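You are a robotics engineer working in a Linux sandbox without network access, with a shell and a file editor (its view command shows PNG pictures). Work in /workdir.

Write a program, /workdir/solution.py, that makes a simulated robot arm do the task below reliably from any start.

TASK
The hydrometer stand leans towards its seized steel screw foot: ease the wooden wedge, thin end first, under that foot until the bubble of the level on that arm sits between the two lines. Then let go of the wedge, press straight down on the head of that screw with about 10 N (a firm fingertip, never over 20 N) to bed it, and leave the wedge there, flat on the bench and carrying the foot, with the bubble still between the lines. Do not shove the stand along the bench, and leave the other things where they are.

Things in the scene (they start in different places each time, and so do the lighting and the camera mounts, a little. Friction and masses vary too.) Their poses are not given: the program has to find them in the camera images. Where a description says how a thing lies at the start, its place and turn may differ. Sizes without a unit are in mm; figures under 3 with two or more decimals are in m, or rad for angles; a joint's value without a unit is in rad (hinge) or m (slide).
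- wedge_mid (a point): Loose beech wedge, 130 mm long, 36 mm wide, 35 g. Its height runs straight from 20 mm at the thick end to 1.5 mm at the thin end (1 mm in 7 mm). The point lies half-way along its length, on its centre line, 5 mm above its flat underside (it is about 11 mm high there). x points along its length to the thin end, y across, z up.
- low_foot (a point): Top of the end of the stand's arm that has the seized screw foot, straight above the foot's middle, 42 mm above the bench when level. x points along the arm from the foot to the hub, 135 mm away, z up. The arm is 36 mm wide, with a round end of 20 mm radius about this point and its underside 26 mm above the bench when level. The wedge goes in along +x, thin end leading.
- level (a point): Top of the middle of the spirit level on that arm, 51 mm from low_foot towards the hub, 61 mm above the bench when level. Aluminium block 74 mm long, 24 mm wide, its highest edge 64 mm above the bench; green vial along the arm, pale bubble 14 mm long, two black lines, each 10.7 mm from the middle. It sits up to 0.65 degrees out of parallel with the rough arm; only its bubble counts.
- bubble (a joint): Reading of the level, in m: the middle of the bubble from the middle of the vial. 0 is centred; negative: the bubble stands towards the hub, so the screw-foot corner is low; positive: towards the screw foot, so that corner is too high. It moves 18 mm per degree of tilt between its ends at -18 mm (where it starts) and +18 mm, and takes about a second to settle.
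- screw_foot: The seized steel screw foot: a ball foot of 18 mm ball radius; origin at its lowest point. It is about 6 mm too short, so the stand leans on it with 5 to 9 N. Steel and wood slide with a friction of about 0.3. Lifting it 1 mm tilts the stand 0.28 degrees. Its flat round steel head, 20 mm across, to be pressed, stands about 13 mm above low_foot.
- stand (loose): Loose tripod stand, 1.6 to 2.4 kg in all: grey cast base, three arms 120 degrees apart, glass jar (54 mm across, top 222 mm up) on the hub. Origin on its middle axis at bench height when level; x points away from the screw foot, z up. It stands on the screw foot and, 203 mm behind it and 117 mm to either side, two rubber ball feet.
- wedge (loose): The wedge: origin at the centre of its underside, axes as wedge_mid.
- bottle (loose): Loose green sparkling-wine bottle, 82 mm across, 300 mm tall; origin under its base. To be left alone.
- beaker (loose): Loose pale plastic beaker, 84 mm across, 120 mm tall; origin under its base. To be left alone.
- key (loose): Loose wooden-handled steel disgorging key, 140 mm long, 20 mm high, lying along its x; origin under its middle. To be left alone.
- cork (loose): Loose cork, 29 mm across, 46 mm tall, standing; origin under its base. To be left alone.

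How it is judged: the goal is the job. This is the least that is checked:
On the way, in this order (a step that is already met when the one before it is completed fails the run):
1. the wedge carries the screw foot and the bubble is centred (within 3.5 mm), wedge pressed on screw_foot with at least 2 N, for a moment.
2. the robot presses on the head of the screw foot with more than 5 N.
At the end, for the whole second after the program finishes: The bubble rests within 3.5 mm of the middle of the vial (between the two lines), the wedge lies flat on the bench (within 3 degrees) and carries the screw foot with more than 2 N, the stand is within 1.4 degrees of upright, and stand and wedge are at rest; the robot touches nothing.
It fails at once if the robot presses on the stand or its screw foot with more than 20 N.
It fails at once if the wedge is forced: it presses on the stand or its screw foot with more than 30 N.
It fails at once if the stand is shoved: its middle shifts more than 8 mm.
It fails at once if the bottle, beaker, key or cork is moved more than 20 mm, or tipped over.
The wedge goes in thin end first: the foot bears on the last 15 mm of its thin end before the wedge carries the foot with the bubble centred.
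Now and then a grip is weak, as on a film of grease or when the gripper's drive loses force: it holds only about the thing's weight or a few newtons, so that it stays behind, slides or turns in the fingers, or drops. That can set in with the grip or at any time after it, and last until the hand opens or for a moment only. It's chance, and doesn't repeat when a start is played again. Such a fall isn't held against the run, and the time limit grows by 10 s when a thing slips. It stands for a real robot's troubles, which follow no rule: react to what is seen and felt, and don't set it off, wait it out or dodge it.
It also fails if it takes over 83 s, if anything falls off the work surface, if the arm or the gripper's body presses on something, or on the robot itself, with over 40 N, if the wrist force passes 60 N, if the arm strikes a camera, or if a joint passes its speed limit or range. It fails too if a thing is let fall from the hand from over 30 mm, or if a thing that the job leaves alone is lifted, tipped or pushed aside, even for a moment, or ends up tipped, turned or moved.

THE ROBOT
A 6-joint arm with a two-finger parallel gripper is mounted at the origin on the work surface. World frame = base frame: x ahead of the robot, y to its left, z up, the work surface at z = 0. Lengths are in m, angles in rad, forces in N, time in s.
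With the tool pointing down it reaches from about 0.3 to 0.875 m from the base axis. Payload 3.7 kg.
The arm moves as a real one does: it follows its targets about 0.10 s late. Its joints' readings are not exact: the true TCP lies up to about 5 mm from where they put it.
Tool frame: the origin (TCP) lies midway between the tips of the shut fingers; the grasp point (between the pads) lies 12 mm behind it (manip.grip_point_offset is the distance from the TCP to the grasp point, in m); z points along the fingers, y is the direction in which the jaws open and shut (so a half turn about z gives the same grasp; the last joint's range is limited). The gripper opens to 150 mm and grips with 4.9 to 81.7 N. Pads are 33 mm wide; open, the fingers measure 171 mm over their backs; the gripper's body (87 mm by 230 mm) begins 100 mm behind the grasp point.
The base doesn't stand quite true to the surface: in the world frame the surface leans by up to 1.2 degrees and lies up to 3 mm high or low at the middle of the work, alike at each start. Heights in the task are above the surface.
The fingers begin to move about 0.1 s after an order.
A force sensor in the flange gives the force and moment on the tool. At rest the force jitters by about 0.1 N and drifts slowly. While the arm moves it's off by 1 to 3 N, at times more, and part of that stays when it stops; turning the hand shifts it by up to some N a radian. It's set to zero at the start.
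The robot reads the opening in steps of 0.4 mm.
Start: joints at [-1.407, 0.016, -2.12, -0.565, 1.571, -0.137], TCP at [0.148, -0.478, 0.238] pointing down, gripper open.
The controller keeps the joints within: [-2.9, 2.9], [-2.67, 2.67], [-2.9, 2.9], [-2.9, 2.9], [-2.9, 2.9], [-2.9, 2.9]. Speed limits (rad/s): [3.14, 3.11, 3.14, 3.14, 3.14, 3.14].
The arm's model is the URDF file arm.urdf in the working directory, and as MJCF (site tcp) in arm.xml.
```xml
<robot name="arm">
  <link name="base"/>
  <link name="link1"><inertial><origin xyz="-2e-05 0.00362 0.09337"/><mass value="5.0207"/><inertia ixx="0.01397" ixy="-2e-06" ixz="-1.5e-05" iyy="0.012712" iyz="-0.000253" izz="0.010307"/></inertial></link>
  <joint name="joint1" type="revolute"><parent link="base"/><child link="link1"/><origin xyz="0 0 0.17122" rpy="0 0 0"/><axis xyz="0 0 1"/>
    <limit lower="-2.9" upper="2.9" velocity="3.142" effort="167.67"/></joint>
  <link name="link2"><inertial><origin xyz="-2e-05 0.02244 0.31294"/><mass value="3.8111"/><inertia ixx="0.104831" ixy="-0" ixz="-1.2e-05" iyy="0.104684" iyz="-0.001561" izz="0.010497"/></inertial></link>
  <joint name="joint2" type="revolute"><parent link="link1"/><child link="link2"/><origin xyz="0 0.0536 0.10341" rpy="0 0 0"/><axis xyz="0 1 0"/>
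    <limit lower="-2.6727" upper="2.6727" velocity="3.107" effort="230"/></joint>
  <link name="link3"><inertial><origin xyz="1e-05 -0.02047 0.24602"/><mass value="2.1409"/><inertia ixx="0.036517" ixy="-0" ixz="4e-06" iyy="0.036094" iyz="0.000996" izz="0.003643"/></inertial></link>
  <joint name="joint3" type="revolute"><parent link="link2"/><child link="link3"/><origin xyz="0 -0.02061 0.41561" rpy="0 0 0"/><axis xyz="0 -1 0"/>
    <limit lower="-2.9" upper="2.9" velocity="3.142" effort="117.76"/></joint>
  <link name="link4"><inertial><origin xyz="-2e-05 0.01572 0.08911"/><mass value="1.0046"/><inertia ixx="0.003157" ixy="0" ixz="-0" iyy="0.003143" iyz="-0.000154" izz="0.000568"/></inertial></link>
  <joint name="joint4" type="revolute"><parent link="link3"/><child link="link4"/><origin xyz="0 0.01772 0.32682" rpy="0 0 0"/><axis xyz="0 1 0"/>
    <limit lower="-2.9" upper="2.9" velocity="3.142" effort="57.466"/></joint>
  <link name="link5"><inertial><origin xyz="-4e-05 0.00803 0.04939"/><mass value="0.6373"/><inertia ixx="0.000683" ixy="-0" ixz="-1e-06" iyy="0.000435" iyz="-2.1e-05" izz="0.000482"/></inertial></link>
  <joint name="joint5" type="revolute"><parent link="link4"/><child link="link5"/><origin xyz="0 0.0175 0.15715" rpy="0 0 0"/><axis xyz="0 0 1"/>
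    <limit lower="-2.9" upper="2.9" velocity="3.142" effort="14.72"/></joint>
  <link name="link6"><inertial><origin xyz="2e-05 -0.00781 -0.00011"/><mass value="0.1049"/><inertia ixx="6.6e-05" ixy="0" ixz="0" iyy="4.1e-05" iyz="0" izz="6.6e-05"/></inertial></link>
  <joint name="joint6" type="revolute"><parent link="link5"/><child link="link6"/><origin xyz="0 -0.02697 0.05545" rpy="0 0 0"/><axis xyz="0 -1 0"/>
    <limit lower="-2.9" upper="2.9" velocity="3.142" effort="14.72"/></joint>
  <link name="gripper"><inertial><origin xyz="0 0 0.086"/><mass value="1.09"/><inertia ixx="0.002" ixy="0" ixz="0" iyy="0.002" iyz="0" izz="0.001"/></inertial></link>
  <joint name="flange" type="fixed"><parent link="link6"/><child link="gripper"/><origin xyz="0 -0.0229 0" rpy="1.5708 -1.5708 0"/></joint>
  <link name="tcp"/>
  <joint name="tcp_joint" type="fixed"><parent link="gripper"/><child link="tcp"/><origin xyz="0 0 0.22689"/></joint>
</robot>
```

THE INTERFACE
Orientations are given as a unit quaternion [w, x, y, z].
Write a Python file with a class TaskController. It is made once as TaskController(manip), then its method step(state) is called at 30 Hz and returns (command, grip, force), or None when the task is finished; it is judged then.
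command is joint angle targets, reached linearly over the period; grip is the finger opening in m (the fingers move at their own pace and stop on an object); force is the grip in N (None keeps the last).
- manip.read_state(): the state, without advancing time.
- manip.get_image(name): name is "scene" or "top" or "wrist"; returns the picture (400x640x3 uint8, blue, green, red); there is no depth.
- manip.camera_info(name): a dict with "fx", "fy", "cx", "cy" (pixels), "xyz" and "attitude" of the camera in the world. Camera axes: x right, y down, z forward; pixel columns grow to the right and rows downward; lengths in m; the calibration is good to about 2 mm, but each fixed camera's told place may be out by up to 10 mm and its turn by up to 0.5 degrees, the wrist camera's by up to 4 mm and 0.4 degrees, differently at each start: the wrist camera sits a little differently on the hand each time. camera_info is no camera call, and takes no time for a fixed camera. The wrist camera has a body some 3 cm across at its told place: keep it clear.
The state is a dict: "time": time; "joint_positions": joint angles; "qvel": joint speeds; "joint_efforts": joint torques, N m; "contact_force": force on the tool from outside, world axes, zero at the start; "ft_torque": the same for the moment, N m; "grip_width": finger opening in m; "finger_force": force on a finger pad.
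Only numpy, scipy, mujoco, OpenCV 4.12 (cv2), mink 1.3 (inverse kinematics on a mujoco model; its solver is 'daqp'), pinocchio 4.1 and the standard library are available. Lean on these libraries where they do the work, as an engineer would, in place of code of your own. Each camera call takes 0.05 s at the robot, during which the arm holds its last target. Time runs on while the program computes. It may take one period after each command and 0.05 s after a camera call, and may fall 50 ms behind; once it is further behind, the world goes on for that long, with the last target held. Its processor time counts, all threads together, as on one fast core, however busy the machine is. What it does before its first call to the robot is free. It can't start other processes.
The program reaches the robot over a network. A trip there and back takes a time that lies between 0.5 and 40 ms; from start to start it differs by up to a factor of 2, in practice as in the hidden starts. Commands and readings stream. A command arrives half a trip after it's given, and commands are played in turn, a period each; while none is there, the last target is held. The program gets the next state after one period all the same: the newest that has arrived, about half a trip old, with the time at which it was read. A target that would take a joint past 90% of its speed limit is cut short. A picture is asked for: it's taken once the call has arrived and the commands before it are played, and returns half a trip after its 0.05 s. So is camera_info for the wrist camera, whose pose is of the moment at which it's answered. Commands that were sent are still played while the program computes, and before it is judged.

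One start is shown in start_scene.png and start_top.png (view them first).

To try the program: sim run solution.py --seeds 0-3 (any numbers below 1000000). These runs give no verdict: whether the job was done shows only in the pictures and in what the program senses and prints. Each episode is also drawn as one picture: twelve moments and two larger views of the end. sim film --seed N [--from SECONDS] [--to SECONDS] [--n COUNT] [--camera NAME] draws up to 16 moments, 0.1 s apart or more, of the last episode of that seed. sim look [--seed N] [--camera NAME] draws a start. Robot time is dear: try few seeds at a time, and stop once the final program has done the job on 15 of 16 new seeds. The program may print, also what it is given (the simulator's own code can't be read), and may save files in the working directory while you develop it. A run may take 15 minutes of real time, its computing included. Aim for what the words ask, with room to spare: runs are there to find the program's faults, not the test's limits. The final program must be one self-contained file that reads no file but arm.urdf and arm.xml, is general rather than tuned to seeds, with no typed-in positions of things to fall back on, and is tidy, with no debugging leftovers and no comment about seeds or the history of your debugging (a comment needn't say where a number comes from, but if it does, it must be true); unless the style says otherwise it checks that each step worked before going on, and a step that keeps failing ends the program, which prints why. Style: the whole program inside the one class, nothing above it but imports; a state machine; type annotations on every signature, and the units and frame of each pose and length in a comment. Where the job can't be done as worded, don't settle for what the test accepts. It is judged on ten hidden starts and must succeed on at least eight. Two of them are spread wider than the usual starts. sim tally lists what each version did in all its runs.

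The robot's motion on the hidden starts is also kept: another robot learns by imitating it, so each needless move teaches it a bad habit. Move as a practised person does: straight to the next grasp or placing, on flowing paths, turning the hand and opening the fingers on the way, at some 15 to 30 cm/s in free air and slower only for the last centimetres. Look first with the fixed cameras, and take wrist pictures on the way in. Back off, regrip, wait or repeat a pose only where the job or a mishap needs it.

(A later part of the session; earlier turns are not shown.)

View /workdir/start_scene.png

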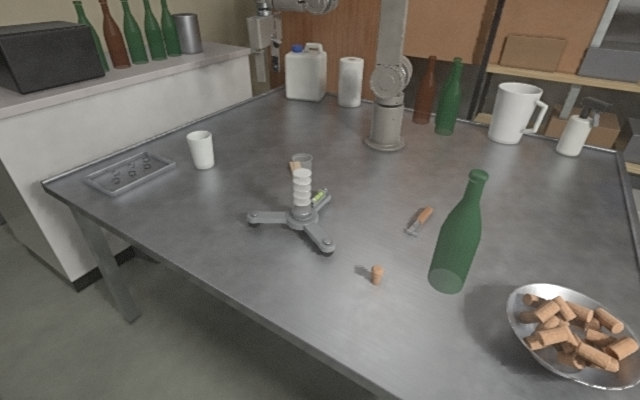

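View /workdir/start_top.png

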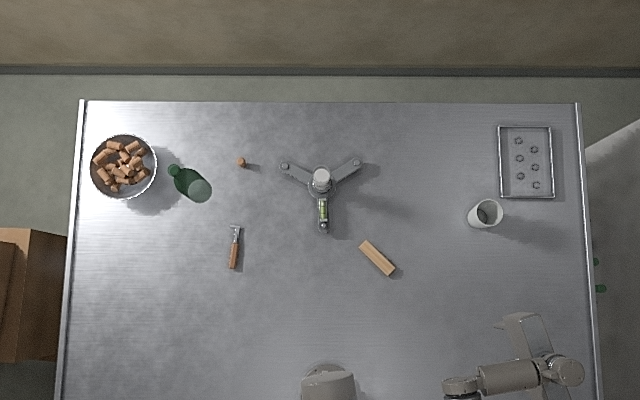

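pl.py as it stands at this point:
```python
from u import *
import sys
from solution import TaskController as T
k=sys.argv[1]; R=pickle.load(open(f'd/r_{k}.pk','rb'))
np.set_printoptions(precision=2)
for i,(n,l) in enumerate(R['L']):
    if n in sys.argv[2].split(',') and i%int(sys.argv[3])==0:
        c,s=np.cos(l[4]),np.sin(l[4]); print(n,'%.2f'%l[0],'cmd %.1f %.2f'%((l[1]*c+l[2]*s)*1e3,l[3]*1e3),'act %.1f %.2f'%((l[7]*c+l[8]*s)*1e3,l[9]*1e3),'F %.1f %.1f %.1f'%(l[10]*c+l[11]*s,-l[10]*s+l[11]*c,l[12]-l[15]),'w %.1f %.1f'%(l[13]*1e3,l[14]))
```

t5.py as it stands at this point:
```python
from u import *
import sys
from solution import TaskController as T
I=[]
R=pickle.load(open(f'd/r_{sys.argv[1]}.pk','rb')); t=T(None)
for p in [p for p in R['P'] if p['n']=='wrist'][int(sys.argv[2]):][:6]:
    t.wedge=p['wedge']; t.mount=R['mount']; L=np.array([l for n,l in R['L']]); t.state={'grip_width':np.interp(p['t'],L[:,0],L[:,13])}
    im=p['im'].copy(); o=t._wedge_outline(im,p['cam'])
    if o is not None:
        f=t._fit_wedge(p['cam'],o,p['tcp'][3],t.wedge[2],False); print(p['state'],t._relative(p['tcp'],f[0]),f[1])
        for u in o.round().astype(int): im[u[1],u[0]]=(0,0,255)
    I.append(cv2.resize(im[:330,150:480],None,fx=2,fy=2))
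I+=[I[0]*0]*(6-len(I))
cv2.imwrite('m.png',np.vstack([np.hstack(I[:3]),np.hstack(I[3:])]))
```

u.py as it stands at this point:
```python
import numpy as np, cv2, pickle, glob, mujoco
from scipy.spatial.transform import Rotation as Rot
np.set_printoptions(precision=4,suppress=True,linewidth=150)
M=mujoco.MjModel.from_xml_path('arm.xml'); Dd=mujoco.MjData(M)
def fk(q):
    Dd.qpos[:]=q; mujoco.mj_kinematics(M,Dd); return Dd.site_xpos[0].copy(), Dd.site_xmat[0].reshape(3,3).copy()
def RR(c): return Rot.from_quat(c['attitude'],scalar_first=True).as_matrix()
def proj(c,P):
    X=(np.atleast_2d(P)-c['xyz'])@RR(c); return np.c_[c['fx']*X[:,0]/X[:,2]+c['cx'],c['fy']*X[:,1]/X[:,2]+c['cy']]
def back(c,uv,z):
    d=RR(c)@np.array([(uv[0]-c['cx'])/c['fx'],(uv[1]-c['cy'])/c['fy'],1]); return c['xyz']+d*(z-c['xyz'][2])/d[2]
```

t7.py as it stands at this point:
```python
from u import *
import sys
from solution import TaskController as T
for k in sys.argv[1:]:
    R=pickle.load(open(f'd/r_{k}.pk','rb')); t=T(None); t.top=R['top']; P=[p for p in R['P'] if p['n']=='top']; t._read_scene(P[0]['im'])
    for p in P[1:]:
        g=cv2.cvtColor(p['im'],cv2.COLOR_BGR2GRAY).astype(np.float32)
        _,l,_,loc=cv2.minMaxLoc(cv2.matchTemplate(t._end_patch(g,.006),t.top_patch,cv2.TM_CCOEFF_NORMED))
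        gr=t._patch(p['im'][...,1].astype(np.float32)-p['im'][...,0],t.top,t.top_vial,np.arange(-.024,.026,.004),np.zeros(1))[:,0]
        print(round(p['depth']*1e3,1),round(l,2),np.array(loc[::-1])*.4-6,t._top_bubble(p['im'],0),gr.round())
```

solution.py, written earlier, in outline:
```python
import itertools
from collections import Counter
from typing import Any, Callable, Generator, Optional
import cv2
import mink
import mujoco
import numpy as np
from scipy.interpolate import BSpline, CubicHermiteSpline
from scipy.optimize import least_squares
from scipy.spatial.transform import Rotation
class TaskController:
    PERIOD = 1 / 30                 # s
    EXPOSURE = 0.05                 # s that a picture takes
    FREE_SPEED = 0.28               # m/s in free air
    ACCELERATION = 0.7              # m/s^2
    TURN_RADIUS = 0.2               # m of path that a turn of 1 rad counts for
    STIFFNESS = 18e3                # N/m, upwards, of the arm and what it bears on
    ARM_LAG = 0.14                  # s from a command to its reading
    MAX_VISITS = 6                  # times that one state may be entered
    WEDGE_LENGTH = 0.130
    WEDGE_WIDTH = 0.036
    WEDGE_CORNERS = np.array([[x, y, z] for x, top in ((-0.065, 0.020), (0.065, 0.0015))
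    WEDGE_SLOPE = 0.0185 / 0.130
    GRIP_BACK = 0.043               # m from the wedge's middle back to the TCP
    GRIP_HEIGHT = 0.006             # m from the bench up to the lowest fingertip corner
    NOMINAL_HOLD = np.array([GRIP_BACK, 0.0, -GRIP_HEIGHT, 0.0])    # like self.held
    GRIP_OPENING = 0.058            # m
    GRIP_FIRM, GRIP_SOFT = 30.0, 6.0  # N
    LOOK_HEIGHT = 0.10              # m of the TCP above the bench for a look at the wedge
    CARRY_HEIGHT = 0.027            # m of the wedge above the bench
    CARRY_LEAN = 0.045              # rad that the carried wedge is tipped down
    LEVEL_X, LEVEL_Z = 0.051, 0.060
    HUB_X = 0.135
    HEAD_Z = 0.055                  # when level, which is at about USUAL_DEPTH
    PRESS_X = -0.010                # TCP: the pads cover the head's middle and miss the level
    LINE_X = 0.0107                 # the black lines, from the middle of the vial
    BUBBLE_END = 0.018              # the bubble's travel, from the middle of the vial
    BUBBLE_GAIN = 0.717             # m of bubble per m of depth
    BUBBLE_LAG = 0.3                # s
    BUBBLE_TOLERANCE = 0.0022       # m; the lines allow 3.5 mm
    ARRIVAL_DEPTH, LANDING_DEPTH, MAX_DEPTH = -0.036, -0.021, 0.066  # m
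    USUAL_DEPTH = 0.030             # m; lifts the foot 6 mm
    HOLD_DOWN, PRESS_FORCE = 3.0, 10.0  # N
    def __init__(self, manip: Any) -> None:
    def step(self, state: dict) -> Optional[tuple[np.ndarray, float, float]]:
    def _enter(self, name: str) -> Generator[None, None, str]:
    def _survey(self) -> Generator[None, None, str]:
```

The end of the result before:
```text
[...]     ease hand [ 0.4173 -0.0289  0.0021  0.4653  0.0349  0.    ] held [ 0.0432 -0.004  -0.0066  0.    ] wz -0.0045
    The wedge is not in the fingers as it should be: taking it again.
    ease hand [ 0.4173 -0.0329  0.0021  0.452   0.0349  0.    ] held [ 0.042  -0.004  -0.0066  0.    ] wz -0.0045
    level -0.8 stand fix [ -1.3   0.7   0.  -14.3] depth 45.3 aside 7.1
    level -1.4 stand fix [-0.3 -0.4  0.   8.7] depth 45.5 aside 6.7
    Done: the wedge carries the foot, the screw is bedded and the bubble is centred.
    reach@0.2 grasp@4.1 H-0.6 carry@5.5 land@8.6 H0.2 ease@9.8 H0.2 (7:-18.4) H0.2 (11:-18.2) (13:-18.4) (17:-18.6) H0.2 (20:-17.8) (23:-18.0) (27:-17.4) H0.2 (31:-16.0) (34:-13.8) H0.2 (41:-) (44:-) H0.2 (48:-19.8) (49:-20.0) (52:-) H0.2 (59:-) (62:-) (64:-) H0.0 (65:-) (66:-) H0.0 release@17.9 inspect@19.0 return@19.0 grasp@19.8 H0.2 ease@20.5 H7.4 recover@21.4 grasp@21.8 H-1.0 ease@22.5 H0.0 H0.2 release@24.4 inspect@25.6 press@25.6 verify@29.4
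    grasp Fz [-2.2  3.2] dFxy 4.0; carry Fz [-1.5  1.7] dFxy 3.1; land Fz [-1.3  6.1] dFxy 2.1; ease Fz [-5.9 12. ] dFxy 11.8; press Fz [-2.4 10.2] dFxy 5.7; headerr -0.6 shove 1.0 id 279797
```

```bash
cd /workdir; python3 pl.py 280876 grasp 2 | head -30; python3 pl.py 301998 land,recover,grasp,ease 4 | tail -42; python3 pl.py 279797 ease 2 | awk '$2>20.4 && $2<21.5'; sim film --seed 188 --from 4 --to 6 --n 8 --camera wrist;  sim film --seed 179 --from 3.6 --to 12 --n 16 --camera wrist
```

```text
grasp 3.85 cmd 324.4 102.59 act 323.7 117.77 F -2.9 2.4 0.1 w 58.0 0.0
grasp 3.98 cmd 323.8 94.42 act 322.1 106.02 F -2.2 1.9 0.1 w 58.0 0.0
grasp 4.05 cmd 322.8 86.54 act 322.2 104.17 F -2.5 1.5 2.8 w 58.0 0.0
grasp 4.12 cmd 321.7 79.48 act 321.5 98.47 F -2.3 1.8 2.0 w 58.0 0.0
grasp 4.18 cmd 320.6 72.60 act 320.0 89.93 F -2.2 1.1 1.1 w 58.0 0.0
grasp 4.25 cmd 319.5 65.39 act 318.5 81.61 F -1.9 1.1 1.7 w 58.0 0.0
grasp 4.32 cmd 318.6 57.19 act 317.6 74.24 F -2.4 1.3 0.4 w 58.0 0.0
grasp 4.38 cmd 317.9 47.68 act 317.3 67.28 F -2.5 0.8 2.6 w 58.0 0.0
grasp 4.45 cmd 317.5 37.34 act 317.6 59.71 F -1.9 0.6 1.7 w 58.0 0.0
grasp 4.52 cmd 317.4 27.44 act 317.9 50.82 F -1.9 0.2 1.1 w 58.0 0.0
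grasp 4.58 cmd 317.4 19.46 act 318.5 41.02 F -1.8 0.8 1.7 w 58.0 0.0
grasp 4.65 cmd 317.3 13.47 act 318.3 30.94 F -2.0 1.3 0.1 w 58.0 0.0
grasp 4.72 cmd 317.3 9.56 act 317.6 21.91 F -2.6 0.9 0.3 w 58.0 0.0
grasp 4.78 cmd 317.3 8.18 act 317.0 15.04 F -2.1 1.1 0.4 w 58.0 0.0
grasp 4.85 cmd 317.3 8.18 act 316.8 10.57 F -2.1 0.8 0.2 w 58.0 0.0
grasp 4.92 cmd 317.3 8.18 act 316.8 8.55 F -1.7 1.1 0.0 w 58.0 0.0
grasp 4.98 cmd 317.3 8.18 act 317.1 8.50 F -1.8 1.1 1.2 w 58.0 0.0
grasp 5.05 cmd 317.3 8.18 act 317.2 8.64 F -1.9 1.0 0.9 w 57.2 0.0
grasp 5.12 cmd 317.3 8.18 act 317.3 8.68 F -2.1 0.9 1.1 w 49.7 0.0
grasp 5.18 cmd 317.3 8.18 act 317.4 8.67 F -2.0 1.0 0.7 w 38.9 0.0
grasp 5.25 cmd 317.3 8.18 act 317.6 8.90 F -3.1 -2.0 11.9 w 27.4 10.4
grasp 5.32 cmd 317.3 8.18 act 318.7 10.06 F -3.4 -4.4 22.0 w 15.8 27.9
grasp 5.38 cmd 317.3 8.18 act 318.9 10.12 F -4.2 -6.7 21.9 w 5.0 23.3
grasp 5.45 cmd 317.3 8.18 act 319.3 10.51 F -2.7 -2.6 23.7 w 1.4 11.3
grasp 5.52 cmd 317.3 8.18 act 319.5 10.75 F -3.5 -4.4 20.1 w 0.4 10.2
grasp 7.26 cmd 316.4 88.17 act 316.2 95.07 F -2.7 1.2 0.0 w 58.0 0.0
grasp 7.33 cmd 313.3 81.30 act 313.3 94.60 F -2.5 0.6 1.0 w 58.0 0.0
grasp 7.39 cmd 309.5 75.97 act 309.7 91.20 F -2.3 2.4 1.3 w 58.0 0.0
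grasp 7.46 cmd 305.6 71.26 act 304.8 83.98 F -3.4 1.1 0.3 w 58.0 0.0
grasp 7.53 cmd 301.5 66.47 act 300.3 76.97 F -2.3 1.4 0.4 w 58.0 0.0
grasp 4.37 cmd 56.8 6.73 act 56.8 17.00 F -0.4 -0.8 0.0 w 58.0 0.0
grasp 4.50 cmd 56.8 6.42 act 56.8 7.89 F -1.3 -0.4 -0.3 w 58.0 0.0
grasp 4.63 cmd 56.8 6.42 act 56.9 6.99 F -1.3 -0.8 0.4 w 58.0 0.0
grasp 4.77 cmd 56.8 6.42 act 56.9 7.07 F -1.2 -0.8 0.3 w 44.3 0.0
land 6.89 cmd 402.0 11.12 act 399.6 11.72 F -1.5 -1.0 0.6 w 36.0 6.0
land 7.03 cmd 402.0 10.32 act 401.1 11.27 F -2.0 -0.2 1.0 w 36.0 6.0
land 7.16 cmd 402.0 9.52 act 401.9 11.03 F -1.4 -0.4 0.6 w 36.0 4.3
land 7.29 cmd 402.0 8.72 act 402.0 9.98 F -0.9 0.3 0.2 w 36.0 4.3
land 7.42 cmd 402.0 7.92 act 402.0 8.94 F -1.2 -0.2 0.0 w 36.0 4.3
land 7.56 cmd 402.0 7.12 act 402.1 8.09 F -2.1 -0.3 0.9 w 36.0 4.3
land 7.69 cmd 402.0 6.32 act 402.2 7.30 F -1.4 -0.4 0.7 w 36.0 4.3
land 7.83 cmd 402.0 5.52 act 402.3 6.52 F -1.2 0.1 0.9 w 36.0 4.3
land 7.96 cmd 402.0 4.72 act 402.3 5.71 F -1.2 -0.0 -0.2 w 36.0 4.3
land 8.09 cmd 402.0 3.92 act 402.3 4.91 F -1.3 0.0 0.0 w 36.0 4.3
land 8.22 cmd 402.0 3.12 act 402.4 4.13 F -0.9 0.2 0.2 w 36.0 4.3
land 8.36 cmd 402.0 2.32 act 402.2 3.26 F -1.1 0.6 -0.3 w 36.0 4.3
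land 8.49 cmd 402.0 1.52 act 402.1 2.42 F -1.3 0.3 -0.1 w 36.0 4.3
land 8.62 cmd 402.0 0.72 act 402.0 1.58 F -1.8 -0.1 -0.5 w 36.0 4.3
land 8.76 cmd 402.0 -0.08 act 402.0 0.78 F -1.3 -0.0 -0.8 w 36.0 4.3
land 8.89 cmd 402.0 -0.88 act 402.0 -0.00 F -1.1 -0.3 -0.4 w 36.0 4.3
land 9.03 cmd 402.0 -1.68 act 402.0 -0.83 F -1.4 -1.0 -0.0 w 36.0 4.3
land 9.16 cmd 402.0 -2.48 act 402.0 -1.63 F -1.9 0.3 0.5 w 36.0 4.3
land 9.29 cmd 402.0 -3.28 act 402.0 -2.43 F -1.0 -0.3 0.4 w 36.0 4.3
land 9.43 cmd 402.0 -4.08 act 402.0 -3.22 F -1.0 0.0 0.8 w 36.0 4.3
land 9.56 cmd 402.0 -4.88 act 402.0 -4.02 F -1.0 0.0 0.6 w 36.0 4.3
land 9.69 cmd 402.0 -4.58 act 402.4 -4.44 F -1.2 -0.1 5.8 w 36.0 5.4
land 9.82 cmd 402.0 -4.58 act 402.5 -4.46 F -1.6 -0.5 6.7 w 36.0 4.6
recover 10.03 cmd 402.0 -4.58 act 402.5 -4.46 F -1.8 -0.4 6.5 w 36.0 4.3
recover 10.16 cmd 402.0 -4.58 act 402.4 -4.41 F -1.3 4.3 8.4 w 44.3 4.5
grasp 10.29 cmd 402.1 -3.81 act 402.5 -4.34 F -1.2 4.5 9.1 w 56.9 4.9
grasp 10.49 cmd 402.9 -1.28 act 402.1 -4.26 F -0.7 -0.3 0.0 w 58.0 0.1
grasp 10.62 cmd 402.9 -1.28 act 402.4 -1.52 F -0.7 0.2 0.5 w 58.0 0.0
grasp 10.76 cmd 402.9 -1.28 act 402.6 -1.44 F -1.4 0.0 0.2 w 49.7 0.0
grasp 10.89 cmd 402.9 -1.28 act 402.7 -1.44 F -1.9 -0.5 0.4 w 36.0 30.0
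ease 11.09 cmd 404.3 -1.37 act 402.8 -1.46 F -1.5 -0.4 -0.1 w 36.0 30.0
ease 11.22 cmd 407.4 -1.46 act 404.0 -1.42 F -1.9 0.2 -0.2 w 36.0 30.0
ease 11.36 cmd 410.7 -1.56 act 407.3 -1.31 F -1.1 0.1 0.0 w 36.0 30.0
ease 11.49 cmd 413.4 -1.66 act 410.9 -1.10 F -1.9 0.2 -1.0 w 36.0 30.0
ease 11.62 cmd 415.5 -1.76 act 413.7 -1.01 F -1.8 0.1 0.1 w 36.0 30.0
ease 11.76 cmd 417.6 -1.82 act 415.6 -1.37 F -3.4 0.1 3.7 w 36.0 30.0
ease 11.89 cmd 419.8 -1.78 act 417.8 -1.37 F -3.1 -0.3 5.1 w 36.0 30.0
ease 12.03 cmd 421.9 -1.52 act 419.5 -1.38 F -12.0 -1.7 19.4 w 36.0 30.0
ease 20.62 cmd 359.5 2.04 act 359.5 1.83 F -4.4 -1.9 -1.8 w 36.0 30.0
ease 20.68 cmd 358.6 1.97 act 359.5 1.87 F -4.5 -1.9 -1.9 w 36.0 30.0
ease 20.75 cmd 357.5 1.88 act 359.5 2.01 F -3.1 -1.2 -3.5 w 36.0 30.0
ease 20.82 cmd 356.5 1.78 act 359.1 2.29 F -2.2 -1.7 -4.5 w 36.0 30.0
ease 20.88 cmd 355.4 1.69 act 358.1 2.40 F -3.6 -1.7 -1.6 w 36.0 30.0
ease 20.95 cmd 354.3 1.66 act 357.3 2.64 F -3.3 -0.8 1.3 w 36.0 3.7
ease 21.02 cmd 353.3 1.62 act 356.2 2.48 F -2.8 -1.1 0.1 w 36.0 2.7
ease 21.08 cmd 352.2 1.58 act 355.0 2.29 F -2.2 -1.5 0.8 w 36.0 2.6
ease 21.15 cmd 351.1 1.54 act 353.8 2.08 F -3.0 -1.0 0.3 w 36.0 2.6
ease 21.22 cmd 350.1 1.50 act 352.6 1.93 F -2.8 -1.8 0.6 w 36.0 2.6
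ease 21.28 cmd 349.0 1.46 act 351.5 1.79 F -3.3 -1.4 0.9 w 36.0 2.6
picture: /workdir/pics/part_0_188.png
picture: /workdir/pics/part_1_179.png
```

View /workdir/pics/part_0_188.png

View /workdir/pics/part_1_179.png

```bash
cd /workdir; python3 t5.py 280876 0; python3 - <<'E'
from u import *
for k in (280876,277515,301998):
    R=pickle.load(open(f'd/r_{k}.pk','rb'))
    print(k,[ (p['state'],p['wedge']) for p in R['P'] if p['n']=='wrist'][:5])
    print([l[1:7] for n,l in R['L'] if n=='grasp'][35])
E
python3 pl.py 277515 grasp 3 | head -24;
```

View /workdir/m.png

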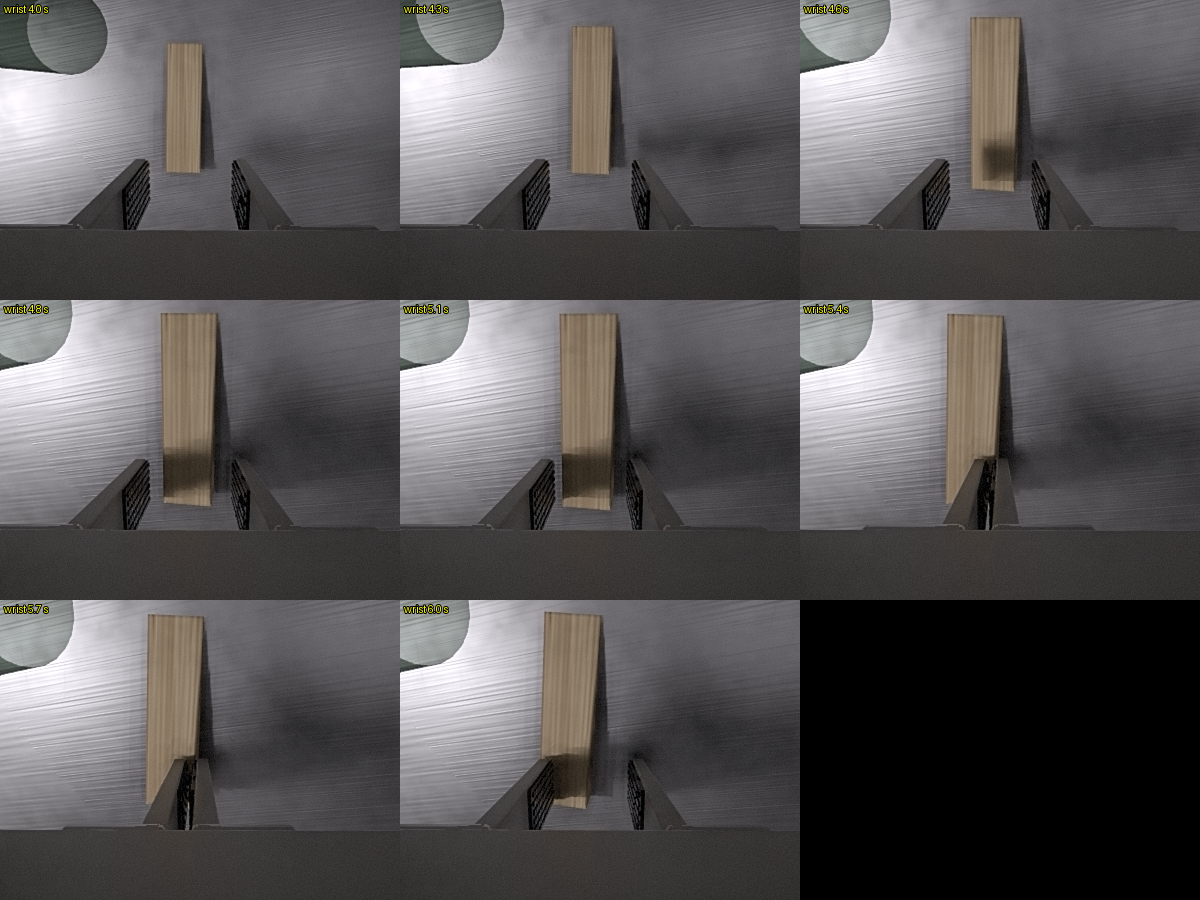

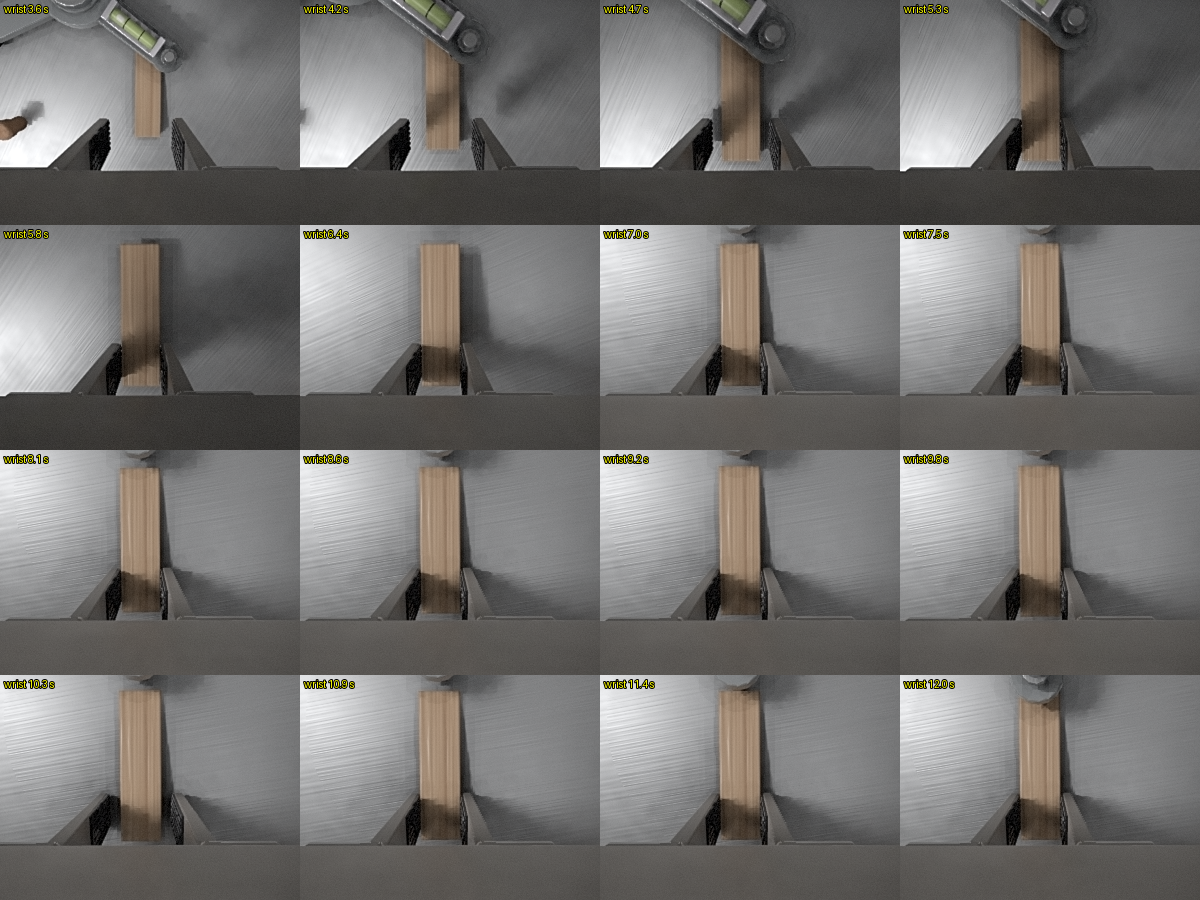

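```text
grasp [ 0.0421  0.008  -0.1157 -0.0154] 0.3335922868474199
recover [ 0.0441  0.0145 -0.0133 -0.0687] 0.2541634708393872
recover [ 0.0443  0.0136 -0.0999 -0.0638] 0.522377768157483
grasp [ 0.0443  0.0139 -0.0999 -0.0637] 0.5309953492002819
recover [ 0.044   0.011  -0.0153 -0.1089] 0.3472406961991883
recover [ 0.0441  0.0102 -0.1002 -0.1048] 0.6377741873619982
280876 [('grasp', array([ 0.4316,  0.3246,  0.    , -0.1778])), ('recover', array([ 0.4317,  0.3323, -0.0047, -0.192 ])), ('recover', array([ 0.4361,  0.3464, -0.0047, -0.2612])), ('grasp', array([ 0.4354,  0.3456, -0.0047, -0.2551])), ('recover', array([ 0.4354,  0.3456, -0.0047, -0.2555]))]
[ 0.3895  0.3405  0.0082 -0.192   0.2094  0.1396]
277515 [('grasp', array([ 0.581 ,  0.3326,  0.    , -0.6093])), ('recover', array([ 0.5855,  0.3255, -0.0069, -0.6165])), ('grasp', array([ 0.5975,  0.3426, -0.0069, -0.7404])), ('grasp', array([ 0.5975,  0.3426, -0.0069, -0.7412])), ('land', array([ 0.5975,  0.3426, -0.0069, -0.7412]))]
[ 0.5504  0.3504  0.0099 -0.6165  0.3491  0.2094]
301998 [('grasp', array([ 0.5765,  0.1824,  0.    , -1.0688])), ('grasp', array([ 0.5654,  0.1888,  0.0004, -1.0802])), ('land', array([ 0.5654,  0.1888,  0.0004, -1.0802])), ('recover', array([ 0.5654,  0.1888,  0.0004, -1.0802])), ('grasp', array([ 0.4797,  0.1525,  0.0004, -0.1685]))]
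[ 0.5451  0.2268  0.0064 -1.0802  0.      0.    ]
grasp 4.15 cmd 243.3 95.44 act 241.6 106.64 F 0.7 -0.1 0.4 w 58.0 0.0
grasp 4.25 cmd 243.9 86.52 act 240.8 102.35 F -0.2 1.2 2.0 w 58.0 0.0
grasp 4.35 cmd 244.5 79.08 act 240.8 92.83 F 1.1 0.6 2.7 w 58.0 0.0
grasp 4.45 cmd 245.1 71.82 act 241.9 83.91 F 0.0 0.8 1.5 w 58.0 0.0
grasp 4.55 cmd 245.7 63.69 act 242.8 76.42 F 0.5 -0.2 0.5 w 58.0 0.0
grasp 4.65 cmd 246.2 52.84 act 243.9 69.00 F 1.5 -0.5 0.5 w 58.0 0.0
grasp 4.75 cmd 246.4 38.39 act 245.4 59.87 F 0.9 -0.8 1.2 w 58.0 0.0
grasp 4.85 cmd 246.5 24.48 act 246.9 47.17 F 0.8 -0.3 1.6 w 58.0 0.0
grasp 4.95 cmd 246.5 14.93 act 247.2 32.07 F 1.4 0.3 1.1 w 58.0 0.0
grasp 5.05 cmd 246.5 10.07 act 246.4 19.50 F 0.4 0.8 0.7 w 58.0 0.0
grasp 5.15 cmd 246.5 9.91 act 246.0 12.00 F 0.1 -0.1 0.7 w 58.0 0.0
grasp 5.25 cmd 246.5 9.91 act 246.0 9.94 F 0.5 -0.3 -0.1 w 58.0 0.0
grasp 5.35 cmd 246.5 9.91 act 246.1 10.18 F 0.3 0.3 0.3 w 57.2 0.0
grasp 5.45 cmd 246.5 9.91 act 246.1 10.16 F 0.6 0.0 0.4 w 44.3 0.0
grasp 5.55 cmd 246.5 9.91 act 246.3 10.90 F -0.4 -4.4 13.8 w 27.4 14.3
grasp 5.65 cmd 246.5 9.91 act 247.3 12.42 F 1.3 -3.9 14.0 w 9.7 15.4
grasp 5.75 cmd 246.5 9.91 act 247.8 13.11 F 2.1 -5.9 17.1 w 1.4 11.1
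grasp 5.85 cmd 246.5 9.91 act 247.9 13.05 F 1.4 -0.5 6.3 w 4.3 3.2
grasp 5.95 cmd 246.5 9.91 act 248.0 12.93 F 1.5 0.2 7.4 w 5.4 3.7
grasp 6.05 cmd 246.5 9.91 act 248.0 12.81 F 1.0 -0.5 4.0 w 7.9 2.0
grasp 6.15 cmd 246.5 9.91 act 248.0 12.79 F 1.5 -0.4 6.9 w 7.2 3.4
grasp 7.65 cmd 245.9 89.73 act 245.5 93.34 F 1.3 0.3 0.5 w 58.0 0.0
grasp 7.88 cmd 236.1 80.25 act 236.2 92.72 F 1.2 -0.5 1.5 w 58.0 0.0
grasp 7.98 cmd 222.6 73.82 act 221.2 85.85 F 0.9 0.2 1.4 w 58.0 0.0
```

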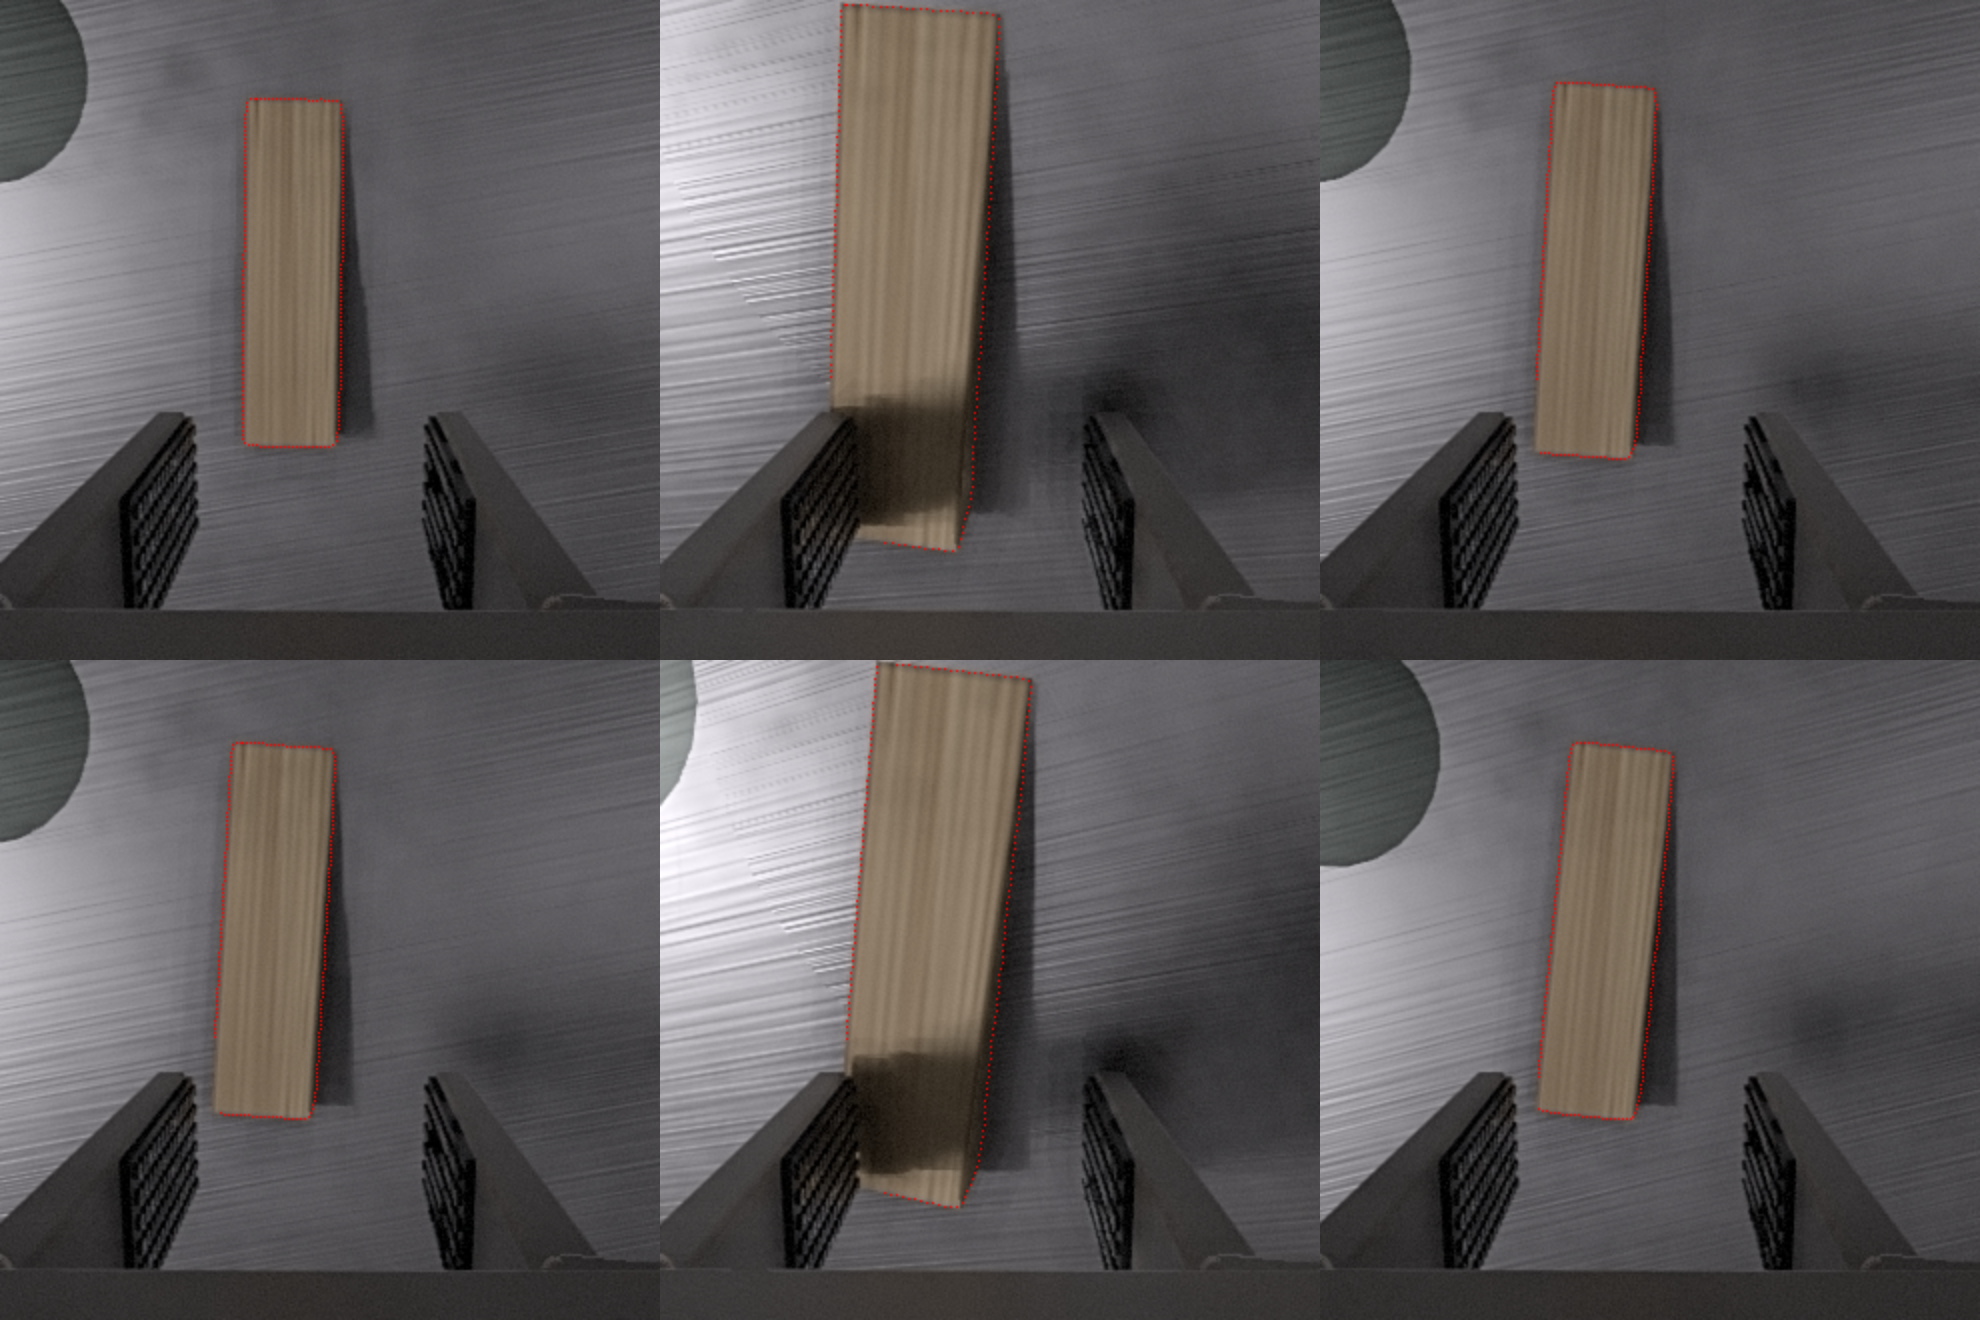

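```bash
cd /workdir; cat > t7.py <<'E'
from u import *
import sys
from solution import TaskController as T
class U(T):
    def _match_bubble(s,g,v,m,b,st):
        r=super()._match_bubble(g,v,m,b,st); s.i=(round(st*1e3),round(r.max(),2)); return r
for f in glob.glob('d/r_*'):
    R=pickle.load(open(f,'rb')); t=U(None); t.top=R['top']; P=[p for p in R['P'] if p['n']=='top']; t._read_scene(P[0]['im']); o=[]
    for p in P[1:]:
        t.i=None
        try: b=t._top_bubble(p['im'])
        except RuntimeError as e: o.append(str(e)); continue
        o.append(f"{p['depth']*1e3:.0f}:{'-' if b is None else round(b*1e3,1)}{t.i or ''}".replace('np.float64','').replace(' ',''))
    print(f,' '.join(o))
E
python3 t7.py
```

```text
d/r_306575.pk 7:-18.4(-24,(0.91)) 11:-18.4(-24,(0.87)) 13:-16.2(-24,(0.9)) 16:-14.6(-24,(0.9)) 20:-12.0(-24,(0.9)) 23:-10.0(-24,(0.9)) 26:-8.6(-24,(0.92)) 29:-5.8(-24,(0.93)) 31:-4.6(-24,(0.92)) 32:-2.8(-24,(0.93)) 33:-2.0(-24,(0.91)) 34:-0.6(-24,(0.92)) 34:-0.2(-24,(0.91))
d/r_296488.pk 7:-18.6(-24,(0.93)) 11:-17.8(-24,(0.89)) 13:-17.2(-24,(0.93)) 16:-15.8(-24,(0.89)) 20:-12.6(-24,(0.85)) 23:-10.6(-24,(0.76)) 26:-8.6(-24,(0.92)) 29:-4.8(-24,(0.9)) 32:-3.4(-24,(0.91)) 33:-2.6(-24,(0.93)) 33:-0.8(-24,(0.94))
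d/r_291756.pk 1:-17.8(-24,(0.89)) 5:-16.8(-24,(0.84)) 9:-12.0(-24,(0.92)) 12:-9.8(-24,(0.91)) 16:-7.8(-24,(0.95)) 19:-4.2(-24,(0.98)) 20:-3.0(-24,(0.98)) 20:-2.0(-24,(0.98))
d/r_269101.pk 7:-17.0(-24,(0.93)) 11:-17.4(-24,(0.94)) 13:-17.2(-24,(0.91)) 16:-16.4(-24,(0.94)) 20:-14.4(-24,(0.95)) 23:-11.8(-24,(0.97)) 26:-10.4(-24,(0.96)) 29:-8.0(-24,(0.95)) 32:-3.8(-24,(0.94)) 34:-2.6(-24,(0.96)) 35:-0.8(-24,(0.96))
d/r_281239.pk 7:-19.2(-24,(0.93)) 11:-18.4(-24,(0.94)) 13:-17.8(-24,(0.93)) 16:-15.8(-24,(0.92)) 20:-13.4(-24,(0.95)) 23:-11.4(-24,(0.93)) 26:-9.8(-24,(0.9)) 29:-7.0(-24,(0.92)) 32:-4.6(-24,(0.93)) 34:-3.2(-24,(0.95)) 35:-1.8(-24,(0.96)) 36:-1.0(-24,(0.96))
d/r_280876.pk 
d/r_317474.pk 4:-19.2(-24,(0.95)) 7:-18.0(-24,(0.94)) 11:-19.2(-24,(0.84)) 14:-20.0(-24,(0.73)) 17:- 20:- 23:- 27:- 30:- 33:- 35:- 37:- 38:- 38:-
d/r_301998.pk 
d/r_279797.pk 7:-18.4(-24,(0.96)) 11:-18.2(-24,(0.92)) 13:-18.4(-16,(0.94)) 17:-18.6(-12,(0.95)) 20:-17.8(-10,(0.93)) 23:-18.0(-6,(0.95)) 27:-17.4(-3,(0.98)) 31:-16.0(0,(0.95)) 34:-13.8(2,(0.94)) 41:- 44:- 48:-19.8(-8,(0.81)) 49:-20.0(-24,(0.82)) 52:-(-24,(0.29)) 59:-(-24,(0.51)) 62:-(-24,(0.56)) 64:-(-24,(0.18)) 65:- 66:-
d/r_277515.pk 5:-9.0(-9,(0.61)) 9:-9.8(-5,(0.73)) 11:-5.8(-4,(0.81)) 13:-(1,(0.62)) 15:-(6,(0.52)) 16:-(7,(0.52)) 16:-15.8(7,(0.62)) 17:-15.2(7,(0.68)) 20:- 23:- 26:- 30:- 32:- 34:- 35:- 36:- 37:-
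d/r_270958.pk 4:-17.8(-24,(0.9)) 8:-17.6(-24,(0.92)) 11:-16.8(-24,(0.88)) 14:-17.2(-24,(0.84)) 17:-17.2(-24,(0.89)) 20:-16.8(-24,(0.95)) 24:-15.0(-24,(0.93)) 27:-12.8(-24,(0.93)) 30:-10.8(-24,(0.96)) 33:-9.4(-24,(0.97)) 36:-7.6(-24,(0.97)) 39:-4.6(-24,(0.97)) 41:-3.6(-24,(0.97)) 42:-1.8(-24,(0.9)) 43:-0.8(-24,(0.9)) 43:0.0(-24,(0.92))
d/r_283925.pk 4:-17.8(-24,(0.73)) 7:-17.2(-24,(0.76)) 11:-15.4(-24,(0.86)) 14:-12.2(-24,(0.9)) 17:-11.4(-24,(0.85)) 20:-8.8(-24,(0.92)) 23:-7.0(-24,(0.77)) 26:-4.8(-24,(0.92)) 28:-2.0(-24,(0.9)) 29:-0.8(-24,(0.88)) 29:0.2(-24,(0.89))
d/r_274200.pk 5:-10.8(-24,(0.76)) 8:-8.4(-24,(0.7)) 11:-4.4(-24,(0.78)) 13:-3.0(-24,(0.86)) 14:-2.0(-24,(0.93)) 15:-1.2(-24,(0.91))
```

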